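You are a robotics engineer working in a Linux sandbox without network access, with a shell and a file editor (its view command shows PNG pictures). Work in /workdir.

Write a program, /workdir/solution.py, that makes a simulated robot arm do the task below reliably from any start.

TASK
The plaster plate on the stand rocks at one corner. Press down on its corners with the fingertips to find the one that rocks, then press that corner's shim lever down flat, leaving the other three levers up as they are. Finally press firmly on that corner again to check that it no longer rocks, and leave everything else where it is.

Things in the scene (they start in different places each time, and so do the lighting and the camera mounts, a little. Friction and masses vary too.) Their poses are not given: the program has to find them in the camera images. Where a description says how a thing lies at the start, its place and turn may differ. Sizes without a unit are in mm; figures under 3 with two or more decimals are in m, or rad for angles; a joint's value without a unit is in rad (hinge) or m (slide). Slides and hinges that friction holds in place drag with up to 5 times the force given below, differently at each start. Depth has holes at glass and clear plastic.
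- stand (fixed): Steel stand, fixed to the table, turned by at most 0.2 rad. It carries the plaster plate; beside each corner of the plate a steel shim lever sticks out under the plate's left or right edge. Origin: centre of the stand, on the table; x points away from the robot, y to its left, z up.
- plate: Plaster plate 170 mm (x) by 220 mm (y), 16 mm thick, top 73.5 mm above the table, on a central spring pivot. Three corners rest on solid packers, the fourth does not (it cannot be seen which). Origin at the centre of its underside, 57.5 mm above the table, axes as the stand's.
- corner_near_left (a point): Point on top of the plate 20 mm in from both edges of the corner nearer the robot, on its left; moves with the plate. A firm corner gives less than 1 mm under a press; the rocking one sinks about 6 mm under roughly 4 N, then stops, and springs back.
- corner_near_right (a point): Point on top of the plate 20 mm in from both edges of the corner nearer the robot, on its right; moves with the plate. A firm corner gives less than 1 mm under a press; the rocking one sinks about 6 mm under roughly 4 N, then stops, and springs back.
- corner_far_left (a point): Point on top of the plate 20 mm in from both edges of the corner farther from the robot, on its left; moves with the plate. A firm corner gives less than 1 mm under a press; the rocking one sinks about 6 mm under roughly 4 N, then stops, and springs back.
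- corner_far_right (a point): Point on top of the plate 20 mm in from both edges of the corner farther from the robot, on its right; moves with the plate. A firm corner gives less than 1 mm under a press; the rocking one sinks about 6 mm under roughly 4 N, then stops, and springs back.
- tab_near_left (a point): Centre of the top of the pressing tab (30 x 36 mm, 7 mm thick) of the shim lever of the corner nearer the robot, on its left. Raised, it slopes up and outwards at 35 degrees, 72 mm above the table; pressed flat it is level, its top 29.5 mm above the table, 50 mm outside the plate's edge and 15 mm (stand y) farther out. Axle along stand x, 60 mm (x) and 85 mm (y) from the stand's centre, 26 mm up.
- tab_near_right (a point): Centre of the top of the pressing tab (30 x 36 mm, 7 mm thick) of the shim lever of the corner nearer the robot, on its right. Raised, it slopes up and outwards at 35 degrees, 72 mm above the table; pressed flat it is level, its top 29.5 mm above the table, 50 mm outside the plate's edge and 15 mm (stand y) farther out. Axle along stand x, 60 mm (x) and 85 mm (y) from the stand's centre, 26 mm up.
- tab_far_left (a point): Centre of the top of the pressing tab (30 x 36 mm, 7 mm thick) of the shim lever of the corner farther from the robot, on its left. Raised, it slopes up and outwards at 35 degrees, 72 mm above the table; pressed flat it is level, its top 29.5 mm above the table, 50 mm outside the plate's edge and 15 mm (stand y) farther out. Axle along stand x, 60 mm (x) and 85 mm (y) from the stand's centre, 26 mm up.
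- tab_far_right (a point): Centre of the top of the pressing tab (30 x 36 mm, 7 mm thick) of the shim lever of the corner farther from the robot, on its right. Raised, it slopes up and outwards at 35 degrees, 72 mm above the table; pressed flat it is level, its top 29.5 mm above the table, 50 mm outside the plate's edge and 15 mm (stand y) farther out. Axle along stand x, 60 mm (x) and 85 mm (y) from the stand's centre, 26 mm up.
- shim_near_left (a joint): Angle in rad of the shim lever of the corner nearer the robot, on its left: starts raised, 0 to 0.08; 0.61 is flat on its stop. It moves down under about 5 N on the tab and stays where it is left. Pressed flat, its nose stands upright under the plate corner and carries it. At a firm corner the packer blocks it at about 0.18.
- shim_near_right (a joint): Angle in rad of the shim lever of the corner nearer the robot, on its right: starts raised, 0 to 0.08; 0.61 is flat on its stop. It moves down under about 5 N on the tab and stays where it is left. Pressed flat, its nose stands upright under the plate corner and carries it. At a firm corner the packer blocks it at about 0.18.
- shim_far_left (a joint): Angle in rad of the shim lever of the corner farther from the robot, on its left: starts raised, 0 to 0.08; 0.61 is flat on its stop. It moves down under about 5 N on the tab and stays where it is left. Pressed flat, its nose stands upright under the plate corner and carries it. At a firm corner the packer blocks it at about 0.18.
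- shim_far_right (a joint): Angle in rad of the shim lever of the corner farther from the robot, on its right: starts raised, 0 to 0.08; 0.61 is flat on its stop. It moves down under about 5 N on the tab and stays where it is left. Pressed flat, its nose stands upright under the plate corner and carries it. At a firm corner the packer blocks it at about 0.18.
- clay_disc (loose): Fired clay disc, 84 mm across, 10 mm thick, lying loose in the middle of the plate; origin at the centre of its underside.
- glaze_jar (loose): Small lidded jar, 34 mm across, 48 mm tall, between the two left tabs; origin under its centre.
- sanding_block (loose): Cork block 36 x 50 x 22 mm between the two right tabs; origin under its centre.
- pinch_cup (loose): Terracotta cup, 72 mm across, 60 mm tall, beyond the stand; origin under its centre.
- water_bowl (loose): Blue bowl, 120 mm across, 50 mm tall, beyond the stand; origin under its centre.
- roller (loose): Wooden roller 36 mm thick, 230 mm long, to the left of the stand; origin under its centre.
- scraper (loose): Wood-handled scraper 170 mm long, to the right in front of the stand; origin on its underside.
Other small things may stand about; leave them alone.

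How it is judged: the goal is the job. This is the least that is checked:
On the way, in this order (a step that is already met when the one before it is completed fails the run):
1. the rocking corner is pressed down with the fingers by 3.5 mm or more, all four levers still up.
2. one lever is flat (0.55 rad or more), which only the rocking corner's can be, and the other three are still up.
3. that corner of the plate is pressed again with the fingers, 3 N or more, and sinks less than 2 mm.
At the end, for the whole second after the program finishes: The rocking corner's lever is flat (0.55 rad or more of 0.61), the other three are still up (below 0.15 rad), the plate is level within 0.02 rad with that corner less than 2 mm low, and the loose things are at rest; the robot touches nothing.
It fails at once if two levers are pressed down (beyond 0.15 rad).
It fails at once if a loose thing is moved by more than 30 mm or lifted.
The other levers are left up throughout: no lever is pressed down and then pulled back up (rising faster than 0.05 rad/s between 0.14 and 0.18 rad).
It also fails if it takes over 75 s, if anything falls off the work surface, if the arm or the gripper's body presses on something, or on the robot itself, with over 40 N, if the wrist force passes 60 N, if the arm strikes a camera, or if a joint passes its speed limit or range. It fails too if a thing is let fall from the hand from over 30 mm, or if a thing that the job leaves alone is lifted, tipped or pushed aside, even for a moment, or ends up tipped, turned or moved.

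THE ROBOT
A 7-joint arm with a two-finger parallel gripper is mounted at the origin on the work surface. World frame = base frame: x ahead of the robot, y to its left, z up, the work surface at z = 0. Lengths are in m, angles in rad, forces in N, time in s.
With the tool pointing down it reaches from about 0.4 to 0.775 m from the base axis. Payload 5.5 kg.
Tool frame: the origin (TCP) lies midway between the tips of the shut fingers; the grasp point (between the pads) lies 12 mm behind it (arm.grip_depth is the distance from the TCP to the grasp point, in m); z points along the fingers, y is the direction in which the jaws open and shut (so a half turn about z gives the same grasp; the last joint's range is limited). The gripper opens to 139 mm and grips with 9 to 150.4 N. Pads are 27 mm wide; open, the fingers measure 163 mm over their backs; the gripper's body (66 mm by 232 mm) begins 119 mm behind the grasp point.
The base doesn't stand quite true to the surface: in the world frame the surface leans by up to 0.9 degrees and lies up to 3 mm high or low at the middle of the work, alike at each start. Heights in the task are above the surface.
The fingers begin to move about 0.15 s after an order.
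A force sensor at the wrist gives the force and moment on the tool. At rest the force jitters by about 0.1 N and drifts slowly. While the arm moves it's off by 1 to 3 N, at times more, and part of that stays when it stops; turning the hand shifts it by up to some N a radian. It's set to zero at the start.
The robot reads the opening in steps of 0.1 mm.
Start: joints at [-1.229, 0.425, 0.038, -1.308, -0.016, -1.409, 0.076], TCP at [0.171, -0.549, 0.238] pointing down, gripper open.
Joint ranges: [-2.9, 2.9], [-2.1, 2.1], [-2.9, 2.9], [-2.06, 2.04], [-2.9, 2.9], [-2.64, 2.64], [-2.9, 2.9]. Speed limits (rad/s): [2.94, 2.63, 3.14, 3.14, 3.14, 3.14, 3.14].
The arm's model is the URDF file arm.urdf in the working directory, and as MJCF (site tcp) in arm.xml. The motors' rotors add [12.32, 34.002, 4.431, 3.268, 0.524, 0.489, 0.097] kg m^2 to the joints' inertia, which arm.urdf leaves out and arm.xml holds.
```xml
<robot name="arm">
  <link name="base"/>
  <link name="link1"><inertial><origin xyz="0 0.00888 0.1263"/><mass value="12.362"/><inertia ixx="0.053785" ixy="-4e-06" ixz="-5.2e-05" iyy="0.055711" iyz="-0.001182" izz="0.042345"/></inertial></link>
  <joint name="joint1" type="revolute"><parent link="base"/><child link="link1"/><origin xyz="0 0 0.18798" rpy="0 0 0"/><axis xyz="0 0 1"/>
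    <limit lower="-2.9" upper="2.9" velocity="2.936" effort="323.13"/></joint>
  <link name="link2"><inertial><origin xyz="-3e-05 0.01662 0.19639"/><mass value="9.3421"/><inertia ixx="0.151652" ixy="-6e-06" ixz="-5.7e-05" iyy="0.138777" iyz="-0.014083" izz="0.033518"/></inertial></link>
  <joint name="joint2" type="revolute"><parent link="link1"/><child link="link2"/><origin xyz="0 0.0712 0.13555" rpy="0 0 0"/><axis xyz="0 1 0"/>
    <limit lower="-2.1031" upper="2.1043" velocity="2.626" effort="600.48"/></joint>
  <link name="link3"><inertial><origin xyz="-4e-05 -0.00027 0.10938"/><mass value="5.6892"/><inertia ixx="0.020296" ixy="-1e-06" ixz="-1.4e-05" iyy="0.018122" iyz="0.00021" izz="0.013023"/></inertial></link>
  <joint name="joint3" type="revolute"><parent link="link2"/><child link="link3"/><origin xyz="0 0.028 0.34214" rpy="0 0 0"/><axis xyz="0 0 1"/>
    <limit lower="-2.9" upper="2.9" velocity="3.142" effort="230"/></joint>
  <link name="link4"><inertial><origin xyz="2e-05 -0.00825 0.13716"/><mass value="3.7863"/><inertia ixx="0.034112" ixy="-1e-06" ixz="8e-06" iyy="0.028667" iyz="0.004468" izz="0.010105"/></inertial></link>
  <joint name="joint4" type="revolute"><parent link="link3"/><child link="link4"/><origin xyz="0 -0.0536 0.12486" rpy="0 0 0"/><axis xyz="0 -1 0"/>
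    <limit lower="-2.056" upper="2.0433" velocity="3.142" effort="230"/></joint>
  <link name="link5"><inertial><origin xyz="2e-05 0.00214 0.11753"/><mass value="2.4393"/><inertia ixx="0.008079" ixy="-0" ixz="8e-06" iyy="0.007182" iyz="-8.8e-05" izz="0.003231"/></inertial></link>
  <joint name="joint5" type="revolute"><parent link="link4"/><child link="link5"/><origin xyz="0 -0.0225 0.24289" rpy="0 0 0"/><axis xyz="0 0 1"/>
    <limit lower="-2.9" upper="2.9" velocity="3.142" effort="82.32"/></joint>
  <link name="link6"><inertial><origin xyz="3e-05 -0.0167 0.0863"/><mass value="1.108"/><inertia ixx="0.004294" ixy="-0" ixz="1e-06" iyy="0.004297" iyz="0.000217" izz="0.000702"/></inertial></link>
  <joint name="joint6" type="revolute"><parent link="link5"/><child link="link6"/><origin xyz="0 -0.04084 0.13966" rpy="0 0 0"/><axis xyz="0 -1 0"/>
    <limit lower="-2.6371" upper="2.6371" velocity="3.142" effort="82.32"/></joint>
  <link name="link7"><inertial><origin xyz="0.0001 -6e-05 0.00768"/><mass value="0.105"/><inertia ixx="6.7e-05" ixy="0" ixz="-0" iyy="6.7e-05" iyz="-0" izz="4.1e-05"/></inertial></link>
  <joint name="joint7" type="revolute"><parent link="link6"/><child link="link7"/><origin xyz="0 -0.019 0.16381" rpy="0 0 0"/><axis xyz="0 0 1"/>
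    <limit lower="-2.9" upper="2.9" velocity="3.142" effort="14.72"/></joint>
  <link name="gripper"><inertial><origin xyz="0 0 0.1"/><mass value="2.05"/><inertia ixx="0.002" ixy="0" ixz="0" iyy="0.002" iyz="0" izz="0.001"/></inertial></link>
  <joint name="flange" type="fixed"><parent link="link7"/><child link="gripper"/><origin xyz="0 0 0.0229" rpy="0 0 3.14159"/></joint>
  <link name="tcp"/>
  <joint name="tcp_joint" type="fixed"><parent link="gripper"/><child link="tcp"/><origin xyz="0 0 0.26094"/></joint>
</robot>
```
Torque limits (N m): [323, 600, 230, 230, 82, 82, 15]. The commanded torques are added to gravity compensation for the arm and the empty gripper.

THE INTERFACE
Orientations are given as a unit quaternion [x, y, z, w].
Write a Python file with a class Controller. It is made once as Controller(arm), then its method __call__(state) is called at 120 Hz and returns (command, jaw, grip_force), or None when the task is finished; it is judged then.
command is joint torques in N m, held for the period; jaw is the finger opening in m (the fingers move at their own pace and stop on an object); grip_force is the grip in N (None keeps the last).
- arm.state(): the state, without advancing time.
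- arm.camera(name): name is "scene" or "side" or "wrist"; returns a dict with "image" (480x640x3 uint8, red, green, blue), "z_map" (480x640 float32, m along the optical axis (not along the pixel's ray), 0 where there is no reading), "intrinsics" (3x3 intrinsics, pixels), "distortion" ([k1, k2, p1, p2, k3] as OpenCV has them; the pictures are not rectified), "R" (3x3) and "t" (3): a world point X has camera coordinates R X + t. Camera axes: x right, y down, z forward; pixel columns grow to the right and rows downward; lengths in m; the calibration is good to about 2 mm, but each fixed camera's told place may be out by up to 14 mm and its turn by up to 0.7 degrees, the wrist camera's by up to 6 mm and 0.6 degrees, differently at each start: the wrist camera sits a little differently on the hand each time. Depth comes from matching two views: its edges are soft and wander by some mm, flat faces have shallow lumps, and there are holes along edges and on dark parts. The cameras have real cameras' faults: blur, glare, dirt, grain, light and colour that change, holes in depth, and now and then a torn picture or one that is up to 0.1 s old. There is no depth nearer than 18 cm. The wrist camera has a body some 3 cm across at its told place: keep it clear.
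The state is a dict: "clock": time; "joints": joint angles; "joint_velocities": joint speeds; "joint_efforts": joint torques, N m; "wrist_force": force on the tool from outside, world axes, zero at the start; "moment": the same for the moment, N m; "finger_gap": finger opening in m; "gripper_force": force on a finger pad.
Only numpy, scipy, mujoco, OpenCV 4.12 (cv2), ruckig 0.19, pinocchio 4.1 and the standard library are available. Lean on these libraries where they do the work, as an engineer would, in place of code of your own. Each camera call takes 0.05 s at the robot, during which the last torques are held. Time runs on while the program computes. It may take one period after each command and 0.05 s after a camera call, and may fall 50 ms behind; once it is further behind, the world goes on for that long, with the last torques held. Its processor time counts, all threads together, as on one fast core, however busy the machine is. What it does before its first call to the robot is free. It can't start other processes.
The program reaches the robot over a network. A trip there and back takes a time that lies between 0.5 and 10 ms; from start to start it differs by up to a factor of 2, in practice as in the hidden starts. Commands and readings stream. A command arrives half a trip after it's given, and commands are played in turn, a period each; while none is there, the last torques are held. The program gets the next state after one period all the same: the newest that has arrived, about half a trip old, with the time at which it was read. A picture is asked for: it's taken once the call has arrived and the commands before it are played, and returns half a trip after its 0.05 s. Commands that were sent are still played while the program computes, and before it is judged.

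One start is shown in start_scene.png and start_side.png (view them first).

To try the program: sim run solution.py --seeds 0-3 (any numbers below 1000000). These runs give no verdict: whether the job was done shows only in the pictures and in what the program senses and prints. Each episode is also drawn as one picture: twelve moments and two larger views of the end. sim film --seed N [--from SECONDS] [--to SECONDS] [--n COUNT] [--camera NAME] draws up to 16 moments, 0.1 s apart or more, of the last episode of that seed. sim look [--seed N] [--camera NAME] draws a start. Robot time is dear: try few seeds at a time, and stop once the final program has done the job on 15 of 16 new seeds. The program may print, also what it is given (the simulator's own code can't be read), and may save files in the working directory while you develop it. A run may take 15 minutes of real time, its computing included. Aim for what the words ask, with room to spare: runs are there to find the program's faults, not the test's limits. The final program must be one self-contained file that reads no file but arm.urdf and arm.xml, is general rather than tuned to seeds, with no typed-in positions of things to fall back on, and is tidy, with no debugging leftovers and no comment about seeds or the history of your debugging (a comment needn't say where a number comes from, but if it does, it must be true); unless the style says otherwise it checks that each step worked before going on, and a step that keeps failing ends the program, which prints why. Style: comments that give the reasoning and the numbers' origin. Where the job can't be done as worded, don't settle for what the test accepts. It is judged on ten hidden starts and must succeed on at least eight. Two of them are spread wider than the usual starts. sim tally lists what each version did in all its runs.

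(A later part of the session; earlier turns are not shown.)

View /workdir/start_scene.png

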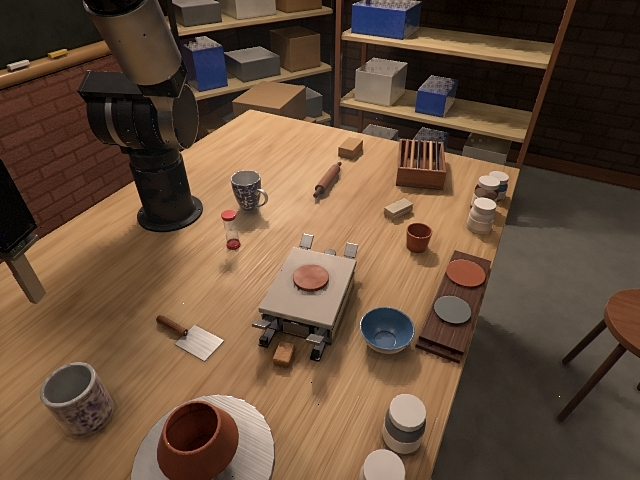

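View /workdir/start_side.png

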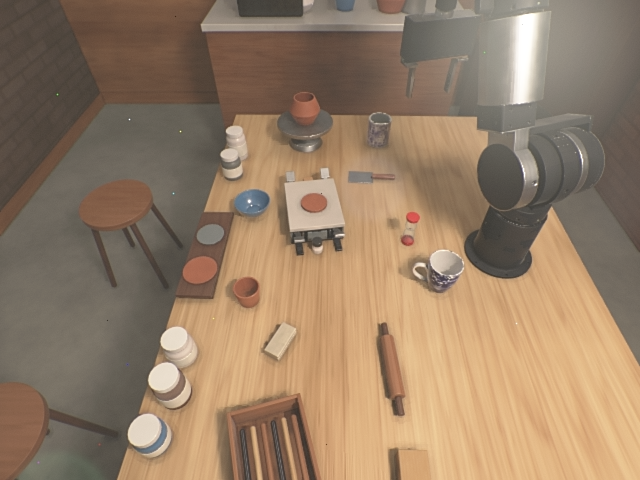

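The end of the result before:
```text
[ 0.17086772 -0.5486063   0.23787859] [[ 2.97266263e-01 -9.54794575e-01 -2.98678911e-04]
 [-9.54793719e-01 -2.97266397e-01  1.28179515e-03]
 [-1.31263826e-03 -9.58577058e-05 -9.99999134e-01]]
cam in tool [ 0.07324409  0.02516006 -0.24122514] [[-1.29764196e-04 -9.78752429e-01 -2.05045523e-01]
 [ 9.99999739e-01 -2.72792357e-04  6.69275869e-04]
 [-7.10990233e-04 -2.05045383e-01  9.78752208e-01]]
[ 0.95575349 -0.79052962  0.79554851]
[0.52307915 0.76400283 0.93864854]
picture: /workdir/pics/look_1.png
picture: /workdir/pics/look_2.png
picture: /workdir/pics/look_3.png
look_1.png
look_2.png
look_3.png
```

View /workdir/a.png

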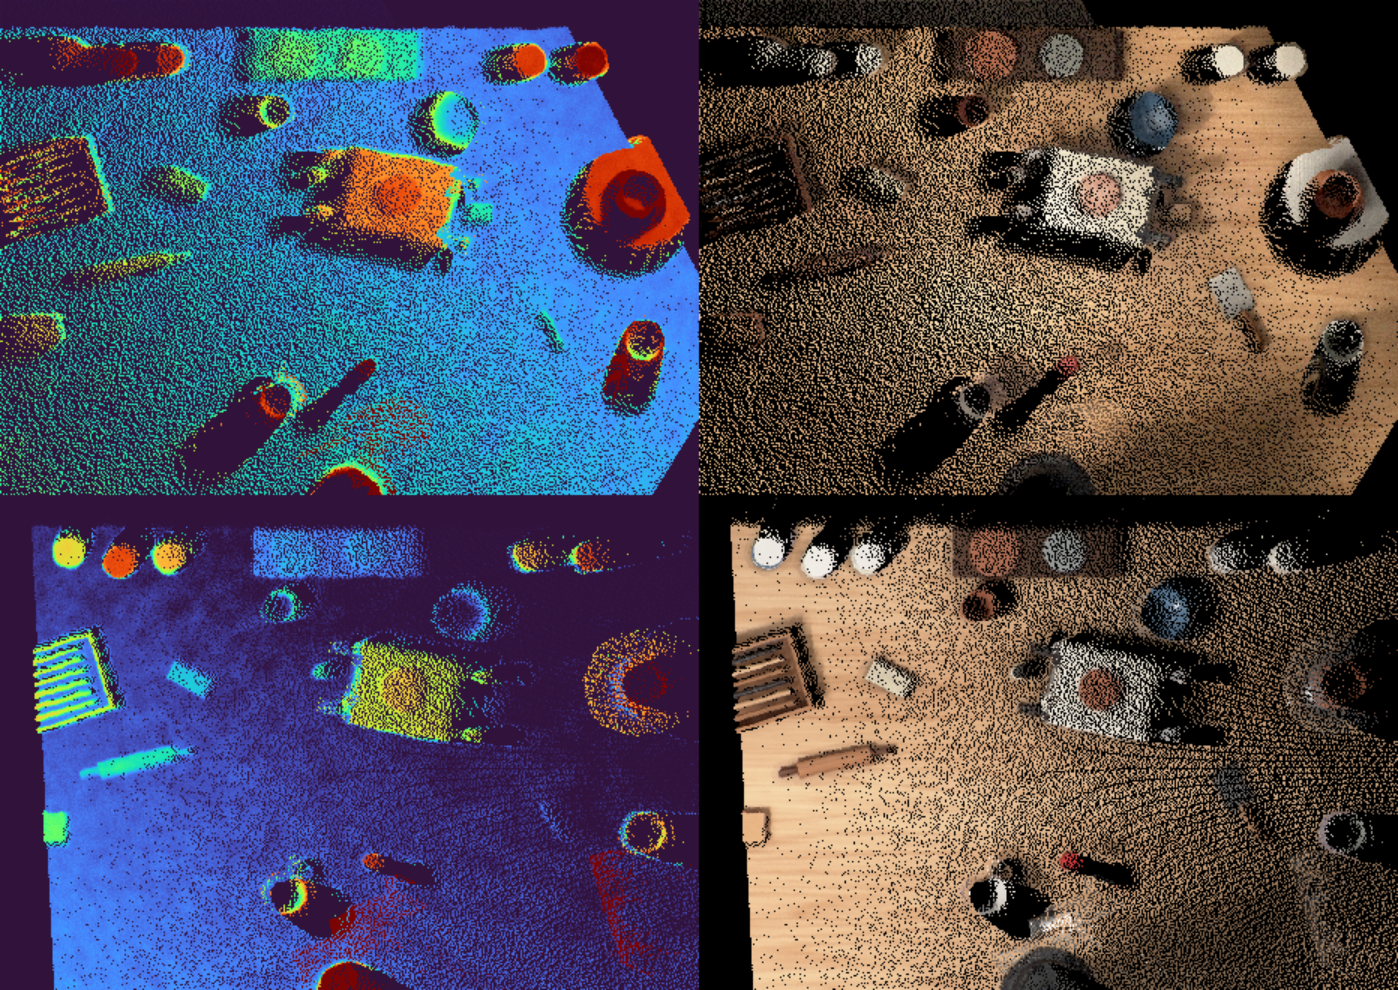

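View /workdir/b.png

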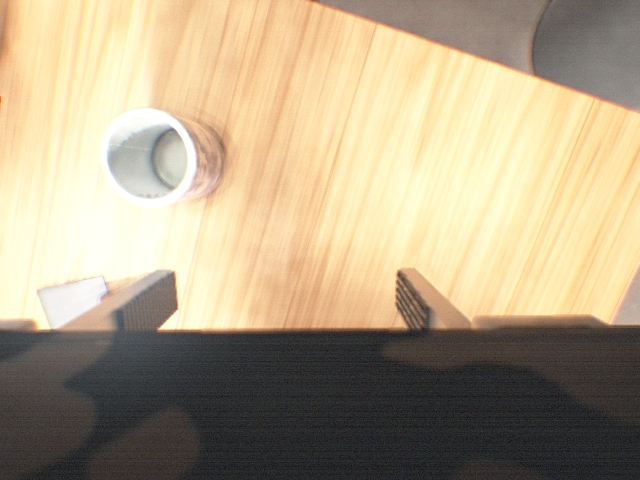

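```bash
cd /workdir; cat > probe1.py <<'E'
import numpy as np, pickle, mujoco, cv2, time, os
from ruckig import InputParameter, Ruckig, Trajectory
DT=1/120
def down(yaw):
    c,s=np.cos(yaw),np.sin(yaw)
    return np.array([[c,s,0],[s,-c,0],[0,0,-1.]])
def cloud(c,step=2):
    v,u=np.mgrid[:480:step,:640:step]
    z=c['z_map'][v,u];ok=z>0
    n=cv2.undistortPoints(np.stack([u[ok],v[ok]],-1).reshape(-1,1,2).astype(np.float32),c['intrinsics'],c['distortion']).reshape(-1,2)
    z=z[ok]
    return (np.c_[n*z[:,None],z]-c['t'])@c['R']
def coarse(c):
    P=cloud(c);P=P[(P[:,0]>.25)&(P[:,0]<.9)&(abs(P[:,1])<.5)&(abs(P[:,2])<.15)]
    A=np.c_[P[:,:2],np.ones(len(P))];k=np.array([0,0,np.median(P[:,2])])
    for tol in(.02,.01,.006,.004):
        ok=abs(P[:,2]-A@k)<tol;k=np.linalg.lstsq(A[ok],P[ok,2],rcond=None)[0]
    T=P[abs(P[:,2]-A@k-.076)<.014]
    G=np.zeros((82,126),np.float32);G[((T[:,0]-.25)/.008).astype(int),((T[:,1]+.5)/.008).astype(int)]=1
    x,y=np.mgrid[-22:23,-22:23]*.008;best=(-1,)
    for a in np.arange(-.3,.31,.05):
        u=abs(x*np.cos(a)+y*np.sin(a))-.085;v=abs(-x*np.sin(a)+y*np.cos(a))-.11;d=np.maximum(u,v)
        K=((d<0)/(d<0).sum()-((d>0)&(d<.03))/((d>0)&(d<.03)).sum()).astype(np.float32)
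        S=cv2.filter2D(G,-1,K,borderType=cv2.BORDER_CONSTANT);i,j=np.unravel_index(S.argmax(),S.shape)
        best=max(best,(S[i,j],.25+(i+.5)*.008,-.5+(j+.5)*.008,a))
    return best
class Controller:
    def __init__(s,arm):
        s.arm=arm
        s.m=mujoco.MjModel.from_xml_path('arm.xml');s.m.opt.gravity[:]=0;s.d=mujoco.MjData(s.m)
        s.g=s.run();s.q=None;s.log=[];s.pics=[];s.I=np.zeros(7)
    def fk(s,q):
        s.d.qpos[:]=q;mujoco.mj_kinematics(s.m,s.d);mujoco.mj_comPos(s.m,s.d)
        J=np.zeros((6,7));mujoco.mj_jacSite(s.m,s.d,J[:3],J[3:],0)
        return s.d.site_xpos[0].copy(),s.d.site_xmat[0].reshape(3,3).copy(),J
    def ik(s,x,q):
        q=q.copy();Rd=down(x[3]);f=[0,1,3,4,5,6]
        for _ in range(3):
            p,R,J=s.fk(q);e=np.r_[x[:3]-p,.5*np.cross(R.T,Rd.T).sum(0)]
            q[f]+=np.linalg.solve(J[:,f],e)
        return q
    def move(s,x,v=(.4,.4,.3,1.6),a=(1,1,1,4)):
        i=InputParameter(4);i.current_position=s.x;i.target_position=x;i.max_velocity=v;i.max_acceleration=a;i.max_jerk=[8*k for k in a]
        T=Trajectory(4);Ruckig(4).calculate(i,T)
        for t in np.arange(DT,T.duration+DT,DT):
            s.x=np.array(T.at_time(min(t,T.duration))[0]);yield
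    def wait(s,t):
        for _ in range(int(t/DT)):yield
    def run(s):
        r=[]
        for n in('scene','side'):
            c=s.arm.camera(n);s.pics.append(c);t=time.process_time();r.append(coarse(c));print(r[-1],time.process_time()-t);yield from s.wait(.1)
        _,x,y,a=np.mean(r,0)
        yield from s.move(s.x+[0,0,.06,0])
        for yaw in(-np.pi/2,np.pi/2,0):
            o=down(a+yaw)@[-.02,-.025,0]
            yield from s.move([x+o[0],y+o[1],.27,a+yaw]);yield from s.wait(.4)
            s.pics.append(s.arm.camera('wrist'));yield from s.wait(.1)
        yield from s.move([x-.065,y-.09,.13,a]);yield from s.wait(.6)
        yield from s.move([x-.065,y-.09,.11,a],v=(.01,.01,.01,1));yield from s.wait(.6)
        yield from s.move([x-.065,y-.09,.105,a],v=(.004,.004,.004,1));yield from s.wait(.6)
        s.pics.append(s.arm.camera('side'));s.pics.append(s.arm.camera('wrist'))
        pickle.dump((s.log,s.pics),open('p1.pkl','wb'))
    def __call__(s,st):
        q,qd=st['joints'],st['joint_velocities']
        if s.q is None:
            p,R,_=s.fk(q);s.x=np.r_[p,np.arctan2(R[1,0],R[0,0])];s.q=s.ik(s.x,q);s.v=np.zeros(7)
        try: next(s.g)
        except StopIteration: return None
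        qn=s.ik(s.x,s.q);v=(qn-s.q)/DT;a=(v-s.v)/DT;e=s.q-q
        s.q,s.v=qn,v
        w=22;s.I+=e*DT
        s.d.qpos[:]=q;s.d.qvel[:]=v;s.d.qacc[:]=a+w*w*e+1.6*w*(v-qd)+w*w*5*s.I
        mujoco.mj_inverse(s.m,s.d);tau=s.d.qfrc_inverse.copy()
        s.log.append(np.r_[st['clock'],s.x,s.fk(q)[0],st['wrist_force'],e,tau,v,qd,st['finger_gap']])
        return tau,0.,60.
E
sim run probe1.py --seeds 1
cat > plot.py <<'E'
import numpy as np,cv2
def plot(fn,t,panels,W=1500,H=200):
    out=[]
    for name,Y in panels:
        Y=np.asarray(Y).reshape(len(t),-1);I=np.full((H,W,3),255,np.uint8);lo,hi=Y.min(),Y.max()+1e-9
        X=((t-t[0])/(t[-1]-t[0])*(W-1))
        for s in np.arange(np.ceil(t[0]),t[-1]):
            x=int((s-t[0])/(t[-1]-t[0])*(W-1));cv2.line(I,(x,0),(x,H),(225,225,225));cv2.putText(I,'%d'%s,(x,H-3),0,.35,(0,0,0))
        y=int(H-10-(0-lo)/(hi-lo)*(H-20));cv2.line(I,(0,y),(W,y),(180,180,180))
        for k in range(Y.shape[1]):
            cv2.polylines(I,[np.c_[X,H-10-(Y[:,k]-lo)/(hi-lo)*(H-20)].astype(np.int32)],False,[(0,0,255),(0,160,0),(255,0,0),(0,0,0),(200,0,200),(0,180,220),(200,200,0)][k])
        cv2.putText(I,'%s [%.3f, %.3f]'%(name,lo,hi),(5,14),0,.5,(0,0,0));I[-1]=0;out.append(I)
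    cv2.imwrite(fn,np.vstack(out))
E
cat > v1.py <<'E'
import pickle;from plot import *
L,P=pickle.load(open('p1.pkl','rb'));L=np.array(L)
plot('a.png',L[:,0],[('x',L[:,1:4]),('err mm',1e3*(L[:,5:8]-L[:,1:4])),('F',L[:,8:11]),('e',L[:,11:18]),('tau',L[:,18:25]),('v',L[:,25:32])])
r=[np.hstack([c['image'][...,::-1],cv2.applyColorMap(np.clip((c['z_map']-.35)/.25*255,0,255).astype(np.uint8),cv2.COLORMAP_TURBO)]) for c in P[2:5]]
cv2.imwrite('b.png',np.vstack(r+[np.hstack([c['image'][...,::-1] for c in P[5:7]])]))
E
python3 v1.py
```

View /workdir/a.png

View /workdir/b.png

```text
seed 1: ran (15.87 s)
  peaks (forces smoothed over 0.04 s; joint_speed as a share of its limit): {'wrist_N': 3.02, 'joint_speed': 0.53}
  printed:
    (np.float32(0.86771816), np.float64(0.518), np.float64(-0.064), np.float64(0.1999999999999999)) 0.07824880500000009
    (np.float32(0.79344934), np.float64(0.502), np.float64(-0.055999999999999994), np.float64(0.1999999999999999)) 0.06400748899999997
seed 1 drawn, picture: /workdir/pics/film_2_1.png
1 run
```

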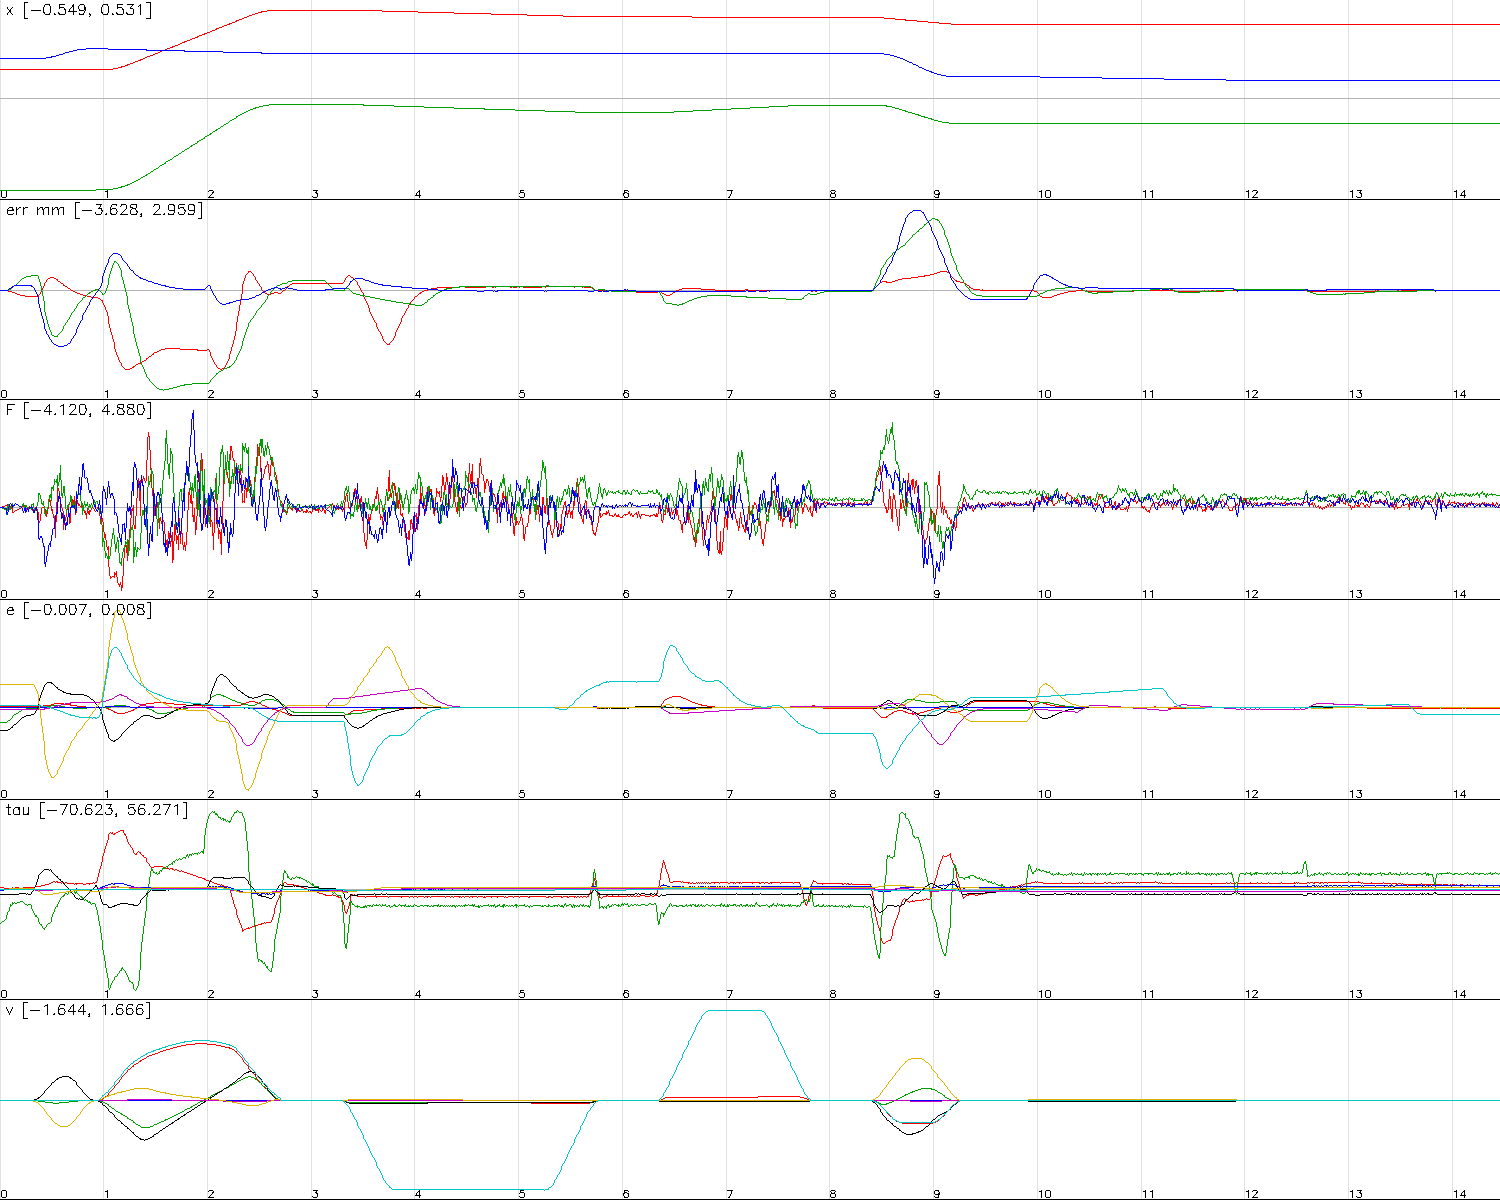

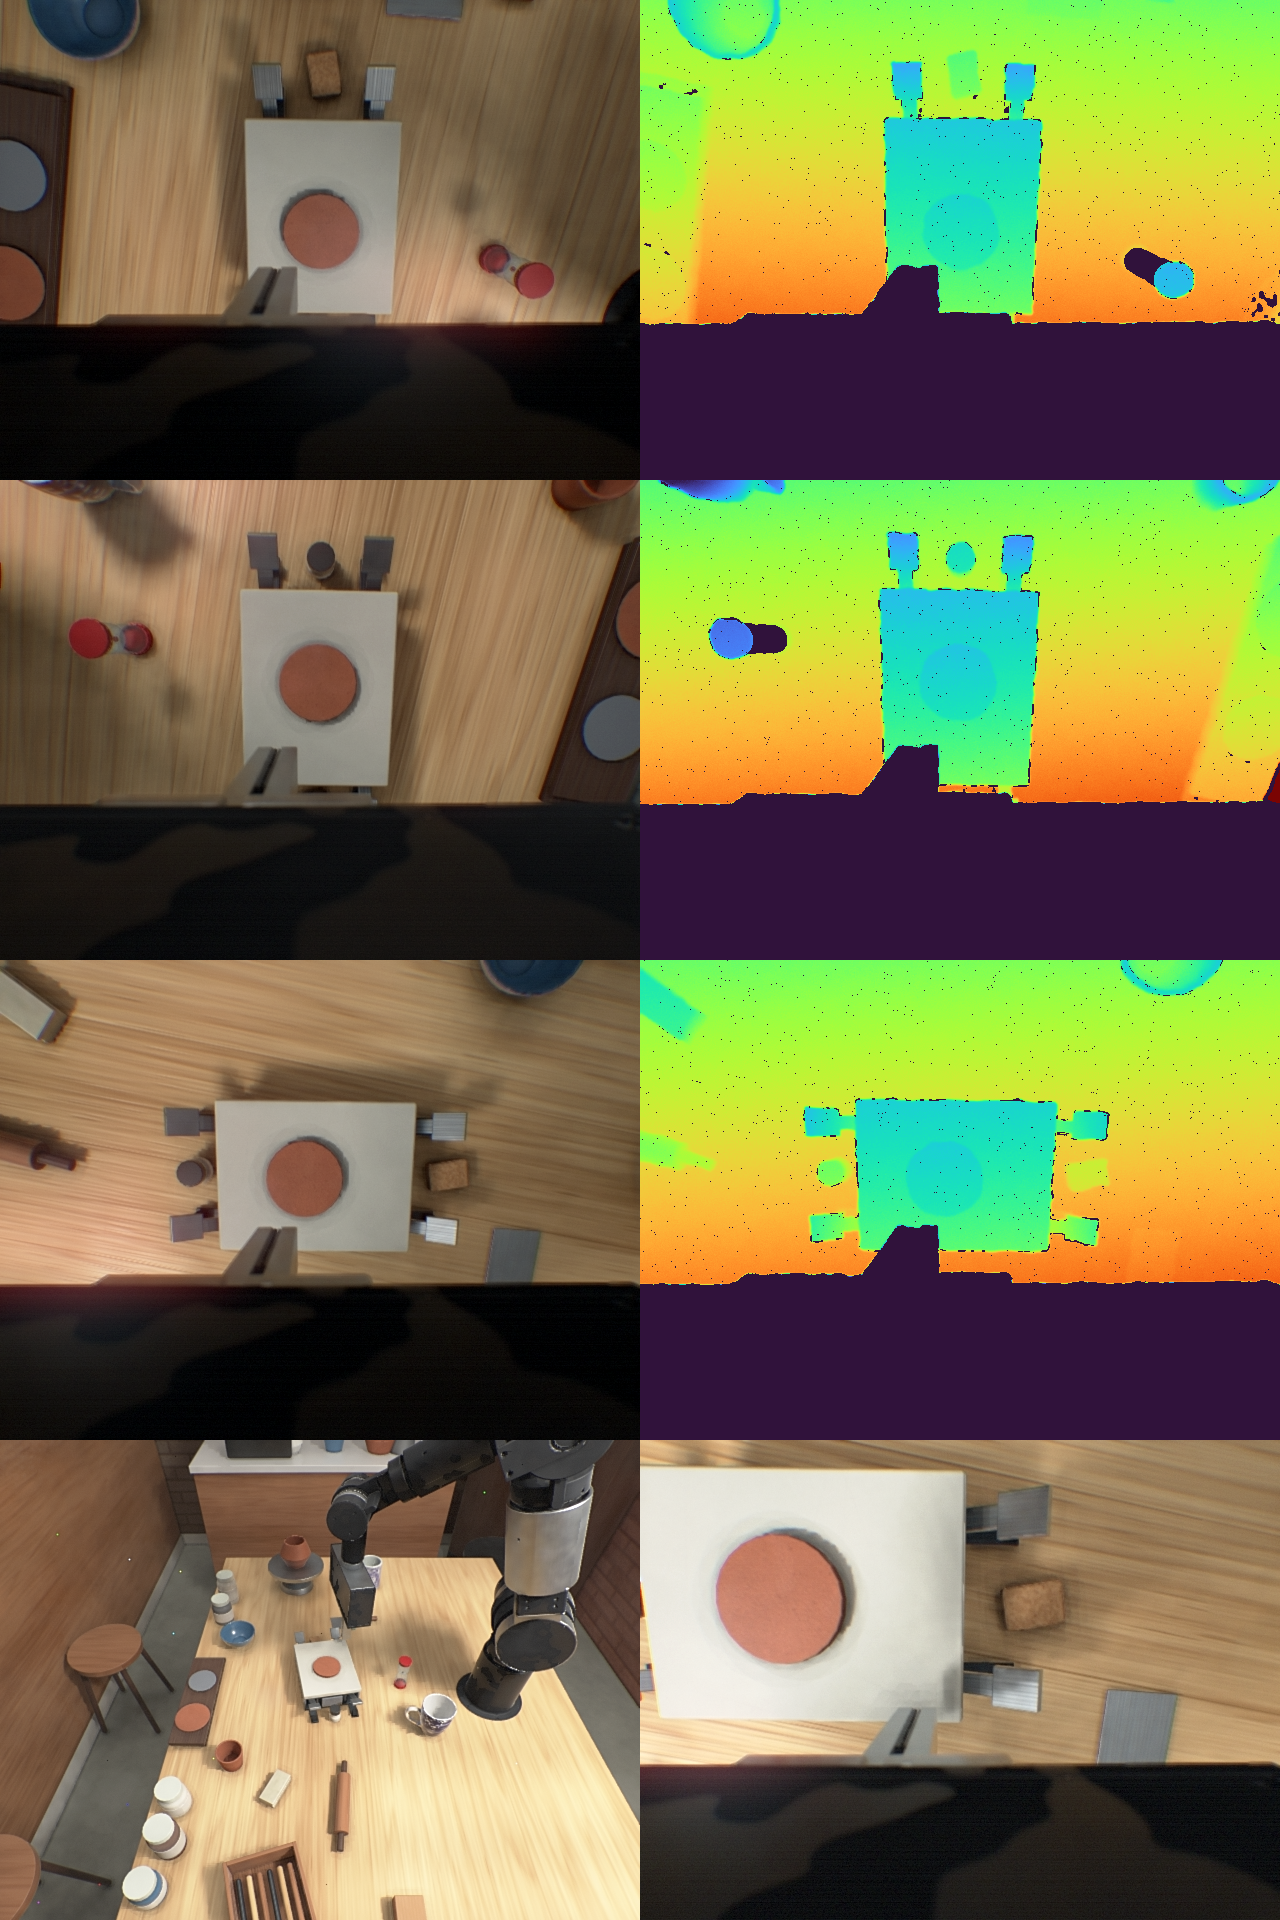

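```bash
cd /workdir; cat > solution.py <<'E'
"""Find the rocking corner of a plaster plate by touch, shim it, and check it.

1. The fixed cameras find the plate roughly; two opposite wrist views find it exactly.
2. The shut fingertips press each corner and measure how far it sinks.
3. They push the rocking corner's lever along its arc until it is on its stop.
4. They press that corner again, and a last picture checks all four levers.

The job is written as generators that yield once per control period, having set the
pose at which the servo should hold the tool. Units are m, rad, N and s. Sizes of the
stand, plate and levers are those of the task description.
"""
from collections import deque, namedtuple

import cv2
import mujoco
import numpy as np
from ruckig import InputParameter, Ruckig, Synchronization, Trajectory
from scipy.spatial.transform import Rotation

DT = 1 / 120
TRIES = 3

# Plate and levers, in the stand's frame, with heights above the table.
PLATE_HALF = np.array([0.085, 0.110])
PLATE_TOP = 0.0735
CORNER = PLATE_HALF - 0.020
CORNERS = {"near right": (-1, -1), "far right": (1, -1), "far left": (1, 1), "near left": (-1, 1)}
AXLE_X, AXLE_Y, AXLE_Z = 0.060, 0.085, 0.026
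TAB_FLAT = 0.0295
LEVER_FLAT = 0.61   # lever angle on its stop, where the tab is level
LEVER_DOWN = 0.55   # from here on a lever counts as flat
LEVER_UP = 0.15     # up to here a lever counts as raised
# The tab runs from 57 to 93 mm from the axle. Pushing at 84 mm gives good leverage and
# leaves 9 mm for position error.
PUSH_RADIUS = 0.084

# The hand.
FINGER_THICKNESS = 0.012    # (163 mm over the backs - 139 mm opening) / 2
GRIP = 60.0                 # keeps the jaws shut against the side load of a sloping tab
CAMERA_OFFSET = np.array([0.073, 0.025, 0.0])   # wrist camera beside the TCP, from its calibration
VIEW_HEIGHT = 0.28          # TCP height at which the wrist camera sees the whole stand
HOVER = 0.030               # above the plate: clears the disc and raised tabs (10 mm) by 20 mm

# Pressing.
TOUCH_FORCE = 1.0           # over three times the sensor's noise at creeping speed
PRESS_FORCE = 8.0           # twice what takes the rocking corner to its stop
LEVER_FORCE = 40.0          # a lever drags with up to 25 N; the wrist may take 60 N
BUMP_FORCE = 15.0           # in free motion the sensor is off by up to about 5 N
ROCKS = 2.5e-3              # between a firm corner (under 1 mm) and the rocking one (6 mm)
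FIRM = 1.5e-3               # a shimmed corner must sink less than 2 mm

Press = namedtuple("Press", "touch bottom sink force")


class StepFailed(Exception):
    """A step could not be done; the message says why."""


def turn(yaw):
    return Rotation.from_rotvec([0, 0, yaw]).as_matrix()


# ---------------------------------------------------------------------------- seeing

def point_cloud(picture):
    """World points of every second pixel that has a depth reading."""
    rows, cols = np.nonzero(picture["z_map"][::2, ::2] > 0)
    if len(rows) == 0:
        return np.zeros((0, 3))
    pixels = 2.0 * np.c_[cols, rows]
    rays = cv2.undistortPoints(pixels[:, None], picture["intrinsics"], picture["distortion"])[:, 0]
    depth = picture["z_map"][2 * rows, 2 * cols]
    return (np.c_[rays * depth[:, None], depth] - picture["t"]) @ picture["R"]


def height_above_plane(points, seed):
    """Heights of all points over the dominant, nearly level plane among points[seed]."""
    basis = np.c_[points[:, :2], np.ones(len(points))]
    xy1, z = basis[seed][::4], points[seed][::4, 2]
    plane = np.array([0, 0, np.median(z)])
    for band in (0.020, 0.010, 0.005, 0.003):
        near = np.abs(z - xy1 @ plane) < band
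        plane = np.linalg.lstsq(xy1[near], z[near], rcond=None)[0]
    return points[:, 2] - basis @ plane


def find_plate(points):
    """Rough search for a plate-sized plateau. Returns (score up to 1, centre, yaw) or None.

    Heights are taken from the table as this camera sees it, which removes most of the
    camera's mounting error. The search covers all that the arm can reach ahead of it.
    """
    low, high, cell = np.array([0.25, -0.5, -0.15]), np.array([0.9, 0.5, 0.15]), 0.008
    points = points[np.all((points > low) & (points < high), axis=1)]
    if len(points) < 1000:
        return None
    height = height_above_plane(points, slice(None))
    # The band holds both the plate's top and the 10 mm disc on it.
    top = points[np.abs(height - PLATE_TOP - 0.003) < 0.014]
    grid = np.zeros(((high - low)[:2] / cell).astype(int) + 1, np.float32)
    grid[tuple(((top - low)[:, :2] / cell).astype(int).T)] = 1

    offsets = np.moveaxis(np.mgrid[-22:23, -22:23], 0, -1) * cell
    best = (0.0, None, None)
    for yaw in np.linspace(-0.3, 0.3, 13):
        outside = (np.abs(offsets @ turn(yaw)[:2, :2]) - PLATE_HALF).max(axis=-1)
        face, rim = outside < 0, (outside >= 0) & (outside < 0.03)
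        template = (face / face.sum() - rim / rim.sum()).astype(np.float32)
        scores = cv2.filter2D(grid, -1, template, borderType=cv2.BORDER_CONSTANT)
        _, score, _, (col, row) = cv2.minMaxLoc(scores)
        if score > best[0]:
            best = (score, np.r_[low[:2] + (np.array([row, col]) + 0.5) * cell, 0.0], yaw)
    # The plate scores about 0.8; below half of a perfect match it is something else.
    return best if best[0] > 0.5 else None


def in_stand_frame(points, centre, yaw):
    """Points around the stand in its own axes, the plate's top being put at PLATE_TOP.

    Returns them with the world height of the plate's top, or None if it is not in view.
    """
    local = (points - [*centre[:2], 0]) @ turn(yaw)
    local = local[np.all(np.abs(local[:, :2]) < 0.2, axis=1)]
    # The bare plaster: off the edges, and off the disc (42 mm radius) in the middle.
    bare = (np.all(np.abs(local[:, :2]) < PLATE_HALF - 0.012, axis=1)
            & (np.hypot(local[:, 0], local[:, 1]) > 0.06))
    if bare.sum() < 500:
        return None
    top = np.median(local[bare, 2])
    local[:, 2] = height_above_plane(local, bare) + PLATE_TOP
    return local, top


def measure_plate(points):
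    """Centre of the plate's top and its yaw from one wrist picture, or None."""
    rough = find_plate(points)
    seen = rough and in_stand_frame(points, *rough[1:])
    if not seen:
        return None
    (_, centre, yaw), (local, top) = rough, seen
    # Raised tabs reach the plate's height 28 mm outside its edge, so 15 mm keeps them out.
    face = local[(np.abs(local[:, 2] - PLATE_TOP) < 0.004)
                 & np.all(np.abs(local[:, :2]) < PLATE_HALF + 0.015, axis=1)]
    middle, size, degrees = cv2.minAreaRect(face[:, :2].astype(np.float32))
    if np.abs(np.sort(size) - 2 * PLATE_HALF).max() > 0.010:
        return None     # partly hidden, or a torn picture
    return centre + turn(yaw) @ [*middle, top], yaw + np.radians((degrees + 45) % 90 - 45)


def measure_levers(points, centre, yaw):
    """Angle of each lever from one wrist picture, or None if a tab cannot be seen."""
    seen = in_stand_frame(points, centre, yaw)
    if not seen:
        return None
    local, angles = seen[0], {}
    for name, (sx, sy) in CORNERS.items():
        out, up = sy * local[:, 1] - AXLE_Y, local[:, 2] - AXLE_Z
        radius = np.hypot(out, up)
        # The middle of the tab, wherever it is on its arc; the table lies 26 mm below the axle.
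        tab = ((np.abs(sx * local[:, 0] - AXLE_X) < 0.010) & (np.abs(radius - 0.075) < 0.012)
               & (out > 0.04) & (up > -0.010))
        if tab.sum() < 10:
            return None
        slope = np.arctan2(up[tab], out[tab]) - np.arcsin((TAB_FLAT - AXLE_Z) / radius[tab])
        angles[name] = LEVER_FLAT - np.median(slope)
    return angles


# ---------------------------------------------------------------------------- the arm

class Servo:
    """Holds the TCP at a pose [x, y, z, yaw, lean] with inverse dynamics and a PID.

    The fingers point down. Yaw 0 has the jaws opening along world y; lean tips the wrist
    outwards over the fingertips, about the jaws' direction.
    """

    # rad/s. With up to about 20 ms from reading to torque this keeps a wide phase margin.
    BANDWIDTH = 22.0
    # Joint 3 is left where it starts, which makes the inverse kinematics unique.
    MOVING = [0, 1, 3, 4, 5, 6]
    TORQUE_LIMIT = np.array([323, 600, 230, 230, 82, 82, 15])

    def __init__(self):
        self.model = mujoco.MjModel.from_xml_path("arm.xml")
        self.model.opt.gravity[:] = 0       # the robot compensates gravity itself
        self.model.opt.disableflags |= mujoco.mjtDisableBit.mjDSBL_CONSTRAINT
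        self.data = mujoco.MjData(self.model)
        self.pose = self.joints = None
        self.speed = np.zeros(7)
        self.integral = np.zeros(7)

    def start(self, joints):
        position, rotation, _ = self.forward(joints)
        self.pose = np.r_[position, np.arctan2(rotation[1, 0], rotation[0, 0]), 0.0]
        self.joints = self.inverse(self.pose, joints)

    def forward(self, joints):
        """TCP position, rotation and Jacobian."""
        self.data.qpos[:] = joints
        mujoco.mj_kinematics(self.model, self.data)
        mujoco.mj_comPos(self.model, self.data)
        jacobian = np.zeros((6, 7))
        mujoco.mj_jacSite(self.model, self.data, jacobian[:3], jacobian[3:], 0)
        return self.data.site_xpos[0].copy(), self.data.site_xmat[0].reshape(3, 3).copy(), jacobian

    def inverse(self, pose, joints, iterations=2):
        """Newton's method from nearby joints."""
        wanted = Rotation.from_euler("ZYX", [pose[3], pose[4], np.pi]).as_matrix()
        joints = np.array(joints)
        for _ in range(iterations):
            position, rotation, jacobian = self.forward(joints)
            error = np.r_[pose[:3] - position, Rotation.from_matrix(wanted @ rotation.T).as_rotvec()]
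            joints[self.MOVING] += np.clip(np.linalg.solve(jacobian[:, self.MOVING], error), -0.3, 0.3)
        return joints

    def reaches(self, pose):
        """Whether the pose can be held with every joint 0.06 rad inside its range."""
        joints = self.inverse(pose, self.joints, iterations=20)
        low, high = self.model.jnt_range.T
        return (np.linalg.norm(self.forward(joints)[0] - pose[:3]) < 1e-4
                and np.all((joints > low + 0.06) & (joints < high - 0.06)))

    def torque(self, state):
        joints = self.inverse(self.pose, self.joints)
        speed = (joints - self.joints) / DT
        error = self.joints - state["joints"]
        self.integral += error * DT         # works off joint friction in about 0.2 s
        w = self.BANDWIDTH
        self.data.qpos[:] = state["joints"]
        self.data.qvel[:] = speed
        self.data.qacc[:] = ((speed - self.speed) / DT + w * w * (error + self.integral / 0.2)
                             + 1.6 * w * (speed - state["joint_velocities"]))
        mujoco.mj_inverse(self.model, self.data)
        self.joints, self.speed = joints, speed
        return np.clip(self.data.qfrc_inverse, -self.TORQUE_LIMIT, self.TORQUE_LIMIT)


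# ---------------------------------------------------------------------------- the job

class Controller:
    def __init__(self, arm):
        self.arm = arm
        self.servo = Servo()
        self.script = self.run()
        self.state = None
        self.forces = deque(maxlen=24)      # the last 0.2 s
        self.tare = np.zeros(3)
        self.centre = self.yaw = None       # middle of the plate's top, and the stand's turn
        self.lean = 0.0

    def __call__(self, state):
        if self.state is None:
            self.servo.start(state["joints"])
        self.state = state
        self.forces.append(state["wrist_force"])
        try:
            next(self.script)
        except StopIteration:
            return None
        return self.servo.torque(state), 0.0, GRIP

    def run(self):
        try:
            yield from self.locate_stand()
            name, presses = yield from self.find_rocking_corner()
            yield from self.shim(name, presses)
            yield from self.inspect_levers(name)
            print(f"Done: the {name} corner is shimmed and no longer rocks.")
        except StepFailed as reason:
            print(f"Stopped: {reason}.")
            yield from self.wait(0.2)
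            yield from self.rise(max(self.servo.pose[2], 0.2))

    # -- sensing

    def force(self):
        """Force on the tool since the last tare, averaged over three readings."""
        return np.mean(list(self.forces)[-3:], axis=0) - self.tare

    def tip_height(self):
        return self.servo.forward(self.state["joints"])[0][2]

    def look(self, camera, measure):
        """measure(point cloud), with new pictures while it returns None."""
        for _ in range(TRIES):
            # Standing still also outlasts a picture that is 0.1 s old.
            yield from self.wait(0.25)
            result = measure(point_cloud(self.arm.camera(camera)))
            if result:
                break
        yield from self.wait(0.05)
        return result

    # -- motion

    def wait(self, seconds):
        for _ in range(round(seconds / DT)):
            yield

    def move(self, pose, speed=0.4, guarded=True):
        """Jerk-limited straight move that stops if the hand bumps into something."""
        limits = InputParameter(5)
        limits.current_position, limits.target_position = self.servo.pose, pose
        limits.max_velocity = [speed, speed, speed, 1.8, 0.5]
        limits.max_acceleration = [1.0, 1.0, 1.0, 4.0, 1.0]
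        limits.max_jerk = [8.0, 8.0, 8.0, 32.0, 8.0]
        limits.synchronization = Synchronization.Phase
        path = Trajectory(5)
        Ruckig(5).calculate(limits, path)
        for time in np.arange(DT, path.duration + DT, DT):
            if guarded and np.linalg.norm(self.force()) > BUMP_FORCE:
                raise StepFailed("the hand bumped into something")
            self.servo.pose = np.array(path.at_time(min(time, path.duration))[0])
            yield

    def rise(self, height, speed=0.2):
        pose = self.servo.pose.copy()
        pose[2] = height
        yield from self.move(pose, speed, guarded=False)

    def view(self, hand_turn):
        """Put the wrist camera above the plate, the hand turned relative to the stand."""
        yaw = self.yaw + hand_turn
        x, y, _ = self.centre - turn(yaw) @ (CAMERA_OFFSET * [1, -1, -1])
        pose = np.array([x, y, VIEW_HEIGHT, yaw, 0.0])
        if not self.servo.reaches(pose):
            raise StepFailed("the view from above the stand is out of reach")
        yield from self.move(pose)

    def over(self, x, y, height):
        """Tool pose at (x, y) of the stand's frame and at a world height."""
        return np.r_[(self.centre + turn(self.yaw) @ [x, y, 0])[:2], height, self.yaw, self.lean]

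    def over_corner(self, name, height):
        return self.over(*(CORNER * CORNERS[name]), height)

    def over_tab(self, name, height, flat):
        """Pose that keeps the fingertips on one spot of the tab, which is level at height flat.

        The tab slopes up outwards, so it is the tips' outer edge that bears on it. That edge
        follows the lever's arc, so that it doesn't scrape along the tab.
        """
        sx, sy = CORNERS[name]
        up = np.clip(height - flat + TAB_FLAT - AXLE_Z, 0, PUSH_RADIUS * np.sin(LEVER_FLAT))
        edge = AXLE_Y + np.sqrt(PUSH_RADIUS ** 2 - up ** 2)
        return self.over(sx * AXLE_X, sy * (edge - FINGER_THICKNESS), height)

    def approach(self, path, height):
        """Cross to path(z) at hovering height, come down to the height, and tare at rest."""
        yield from self.move(path(self.centre[2] + HOVER))
        yield from self.move(path(height), speed=0.08)
        # Motion leaves an offset in the force sensor, so each press starts from a new zero.
        yield from self.wait(0.4)
        self.tare = np.mean(self.forces, axis=0)

    def push(self, path, force, floor, speed):
        """Go down path(z) until the force has been held for 0.3 s or the floor is reached.

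        The speed is proportional to the force still missing, so that a hard stop is met
        gently. Returns rows of (tip height, force) and whether the force was reached.
        """
        admittance = 0.001      # (m/s)/N
        height, rate, held, trace = self.servo.pose[2], 0.0, 0.0, []
        for _ in range(round(10 / DT)):
            load = self.force()[2]
            trace.append((self.tip_height(), load))
            if held > 0 or load > force - 1.0:
                held += DT
            if held > 0.3 or height < floor:
                break
            wanted = np.clip(admittance * (force - load), -speed, speed)
            rate += np.clip(wanted - rate, -0.3 * DT, 0.3 * DT)
            height -= rate * DT
            self.servo.pose = path(height)
            yield
        return np.array(trace), held > 0.3

    # -- steps

    def locate_stand(self):
        sightings = []
        for camera in ("scene", "side"):
            sightings.append((yield from self.look(camera, find_plate)))
        if not any(sightings):
            raise StepFailed("neither fixed camera shows the plate")
        _, self.centre, self.yaw = max(filter(None, sightings), key=lambda s: s[0])

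        # The wrist camera's mounting error (6 mm and 0.6 degrees: 11 mm at the plate) turns
        # with the hand, so it cancels in the mean of two views half a turn apart.
        yield from self.rise(VIEW_HEIGHT)
        fits = []
        for hand_turn in (-np.pi / 2, np.pi / 2):
            yield from self.view(hand_turn)
            fit = yield from self.look("wrist", measure_plate)
            if not fit:
                raise StepFailed("the wrist camera cannot make out the plate")
            fits.append(np.r_[fit])
        gap = np.linalg.norm(fits[0][:2] - fits[1][:2])
        if gap > 0.035:     # twice the mounting error, and some to spare
            raise StepFailed(f"the two wrist views disagree by {gap * 1e3:.0f} mm")
        *centre, self.yaw = np.mean(fits, axis=0)
        self.centre = np.array(centre)

        # Low and near the base the elbow runs out of range; leaning the wrist outwards
        # opens it. One lean serves all presses, so that their heights can be compared.
        flat = self.centre[2] - PLATE_TOP + TAB_FLAT
        for self.lean in (0.0, 0.04, 0.08, 0.12, 0.16, 0.20):
            if all(self.servo.reaches(self.over_tab(name, flat - 0.005, flat)) for name in CORNERS):
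                break
        else:
            raise StepFailed("the levers are out of reach")
        print(f"Plate at {np.round(self.centre, 4)}, turned {self.yaw:.3f} rad "
              f"(views {gap * 1e3:.1f} mm apart, hand leaning {self.lean:.2f} rad).")

    def press_corner(self, name, clearance):
        """Press a corner firmly, starting this far above the plate, and measure how it sinks."""
        def path(height):
            return self.over_corner(name, height)

        top = self.centre[2]
        yield from self.approach(path, top + clearance)
        trace, reached = yield from self.push(path, PRESS_FORCE, top - clearance - 0.008, 0.008)
        # Let the plate come back up slowly, so that the loose disc isn't jolted.
        yield from self.rise(self.servo.pose[2] + 0.007, speed=0.02)
        yield from self.rise(top + HOVER)
        if not reached:
            raise StepFailed(f"the fingers found no plate at the {name} corner")
        # The last light reading marks the touch; a noise spike before it doesn't count.
        touch = trace[trace[:, 1] < TOUCH_FORCE][-1, 0]
        bottom, force = trace[-12:].mean(axis=0)
        print(f"The {name} corner sinks {(touch - bottom) * 1e3:.1f} mm under {force:.1f} N "
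              f"(touched at z = {touch * 1e3:.1f} mm).")
        return Press(touch, bottom, touch - bottom, force)

    def find_rocking_corner(self):
        """Press all four corners. A wrong lever can't be undone, so exactly one must rock."""
        # The camera's height for the plate may be 6 mm out, until the first touch replaces it.
        clearance = 0.016
        yield from self.move(self.over_corner(next(iter(CORNERS)), self.centre[2] + 3 * HOVER))
        for _ in range(2):      # a third round would not fit into the time allowed
            presses = {}
            for name in CORNERS:
                presses[name] = yield from self.press_corner(name, clearance)
                self.centre[2] = max(press.touch for press in presses.values())
                clearance = 0.008   # the table's 0.9 degree lean is 3.5 mm across the plate
            second, first = sorted(presses, key=lambda name: presses[name].sink)[-2:]
            if presses[first].sink > ROCKS and presses[first].sink > 2 * presses[second].sink:
                return first, presses
        raise StepFailed("no single corner stands out as rocking")

    def flatten_lever(self, name, flat):
        """Push the lever onto its stop; returns whether the tab ended level."""
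        def path(height):
            return self.over_tab(name, height, flat)

        yield from self.approach(path, self.centre[2] + 0.018)
        # Most of the stroke shows how hard this lever drags; the stop is felt as 10 N more.
        trace, _ = yield from self.push(path, LEVER_FORCE, flat + 0.005, 0.02)
        drag = np.median(trace[-30:, 1])
        trace, stopped = yield from self.push(path, min(drag + 10, LEVER_FORCE), flat - 0.006, 0.006)
        height, force = trace[-12:].mean(axis=0)
        yield from self.rise(self.centre[2] + HOVER)
        print(f"The {name} lever dragged with {drag:.1f} N and stopped {(height - flat) * 1e3:.1f} mm "
              f"above level under {force:.1f} N.")
        # LEVER_DOWN is 5 mm above level at the fingertips.
        return stopped and abs(height - flat) < 0.003

    def shim(self, name, presses):
        # The three firm corners give the plate's plane, and so the level tab's height in spite
        # of the table's lean.
        firm = [other for other in CORNERS if other != name]
        plane = np.linalg.solve([[*(CORNER * CORNERS[other]), 1] for other in firm],
                                [presses[other].touch for other in firm])
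        tab = np.multiply([AXLE_X, AXLE_Y + PUSH_RADIUS], CORNERS[name])
        flat = plane @ [*tab, 1] - PLATE_TOP + TAB_FLAT
        for _ in range(TRIES):
            if (yield from self.flatten_lever(name, flat)):
                check = yield from self.press_corner(name, 0.008)
                if check.sink < FIRM:
                    return
        raise StepFailed(f"the {name} lever will not go flat and carry its corner")

    def inspect_levers(self, name):
        yield from self.rise(self.centre[2] + 3 * HOVER)
        yield from self.view(0.0)
        angles = yield from self.look("wrist", lambda points: measure_levers(points, self.centre, self.yaw))
        if not angles:
            raise StepFailed("the corner is shimmed, but the camera cannot confirm the levers")
        print("Levers as seen: " + ", ".join(f"{key} {angle:.2f}" for key, angle in angles.items()) + ".")
        if angles.pop(name) < LEVER_DOWN or max(angles.values()) > LEVER_UP:
            raise StepFailed("the picture does not show one lever flat and three raised")
E
cat > t1.py <<'E'
import pickle,time,numpy as np;from solution import *
L,P=pickle.load(open('p1.pkl','rb'))
for c in P[:2]:print(find_plate(point_cloud(c)))
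for c in P[2:5]:
    t=time.process_time();r=measure_plate(point_cloud(c));print(r,time.process_time()-t)
    if r: print(measure_levers(point_cloud(c),*r))
p=point_cloud(P[2]);p=p[p[:,2]<.25];print(np.sort(p[:,2])[-50])
s=Servo();s.start(np.array([-1.229, 0.425, 0.038, -1.308, -0.016, -1.409, 0.076]))
for r in(.34,.36,.38,.4,.42,.44,.7,.76,.8):print(r,[s.reaches(np.array([r,0,.025,0,l])) for l in(0,.04,.08,.12,.16,.2)])
E
OMP_NUM_THREADS=1 python3 t1.py
cat > devtail.py <<'E'

import pickle,os
_C=Controller
class Controller(_C):
    def __init__(s,arm):
        class A:
            def camera(_,n):
                c=arm.camera(n);s.pics.append((n,c));return c
        s.pics=[];s.log=[];super().__init__(A())
    def __call__(s,st):
        r=super().__call__(st)
        s.log.append(np.r_[st['clock'],s.servo.pose,s.servo.forward(st['joints'])[0],st['wrist_force']-s.tare,st['joints'],st['finger_gap']])
        if r is None:
            f='dev_%d_%d.pkl'%(s.centre[0]*1e3,s.centre[1]*1e3);pickle.dump((np.array(s.log),s.pics),open(f,'wb'));print(f)
        return r
E
```

```text
(0.8707879781723022, array([ 0.518, -0.064,  0.   ]), np.float64(0.19999999999999996))
(0.793449342250824, array([ 0.502, -0.056,  0.   ]), np.float64(0.19999999999999996))
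(array([ 0.51051637, -0.04807742,  0.07424018]), np.float64(0.17726885483173763)) 0.07112948199999991
None
(array([ 0.50479077, -0.05954502,  0.07452018]), np.float64(0.19645187047968737)) 0.07947703599999989
None
(array([ 0.50325731, -0.05261218,  0.07427422]), np.float64(0.18147065724161016)) 0.07756362399999994
{'near right': np.float64(0.06170435614196379), 'far right': np.float64(0.0525151135892975), 'far left': np.float64(0.013991742697043952), 'near left': np.float64(0.05848606013693225)}
0.11489481664787667
0.34 [np.False_, np.False_, np.False_, np.False_, np.False_, np.False_]
0.36 [np.False_, np.False_, np.False_, np.False_, np.False_, np.True_]
0.38 [np.False_, np.False_, np.False_, np.False_, np.True_, np.True_]
0.4 [np.False_, np.False_, np.False_, np.True_, np.True_, np.True_]
0.42 [np.False_, np.False_, np.True_, np.True_, np.True_, np.True_]
0.44 [np.False_, np.True_, np.True_, np.True_, np.True_, np.True_]
0.7 [np.True_, np.True_, np.True_, np.True_, np.True_, np.True_]
0.76 [np.True_, np.True_, np.True_, np.True_, np.True_, np.False_]
0.8 [np.True_, np.True_, np.True_, np.False_, np.False_, np.False_]
```

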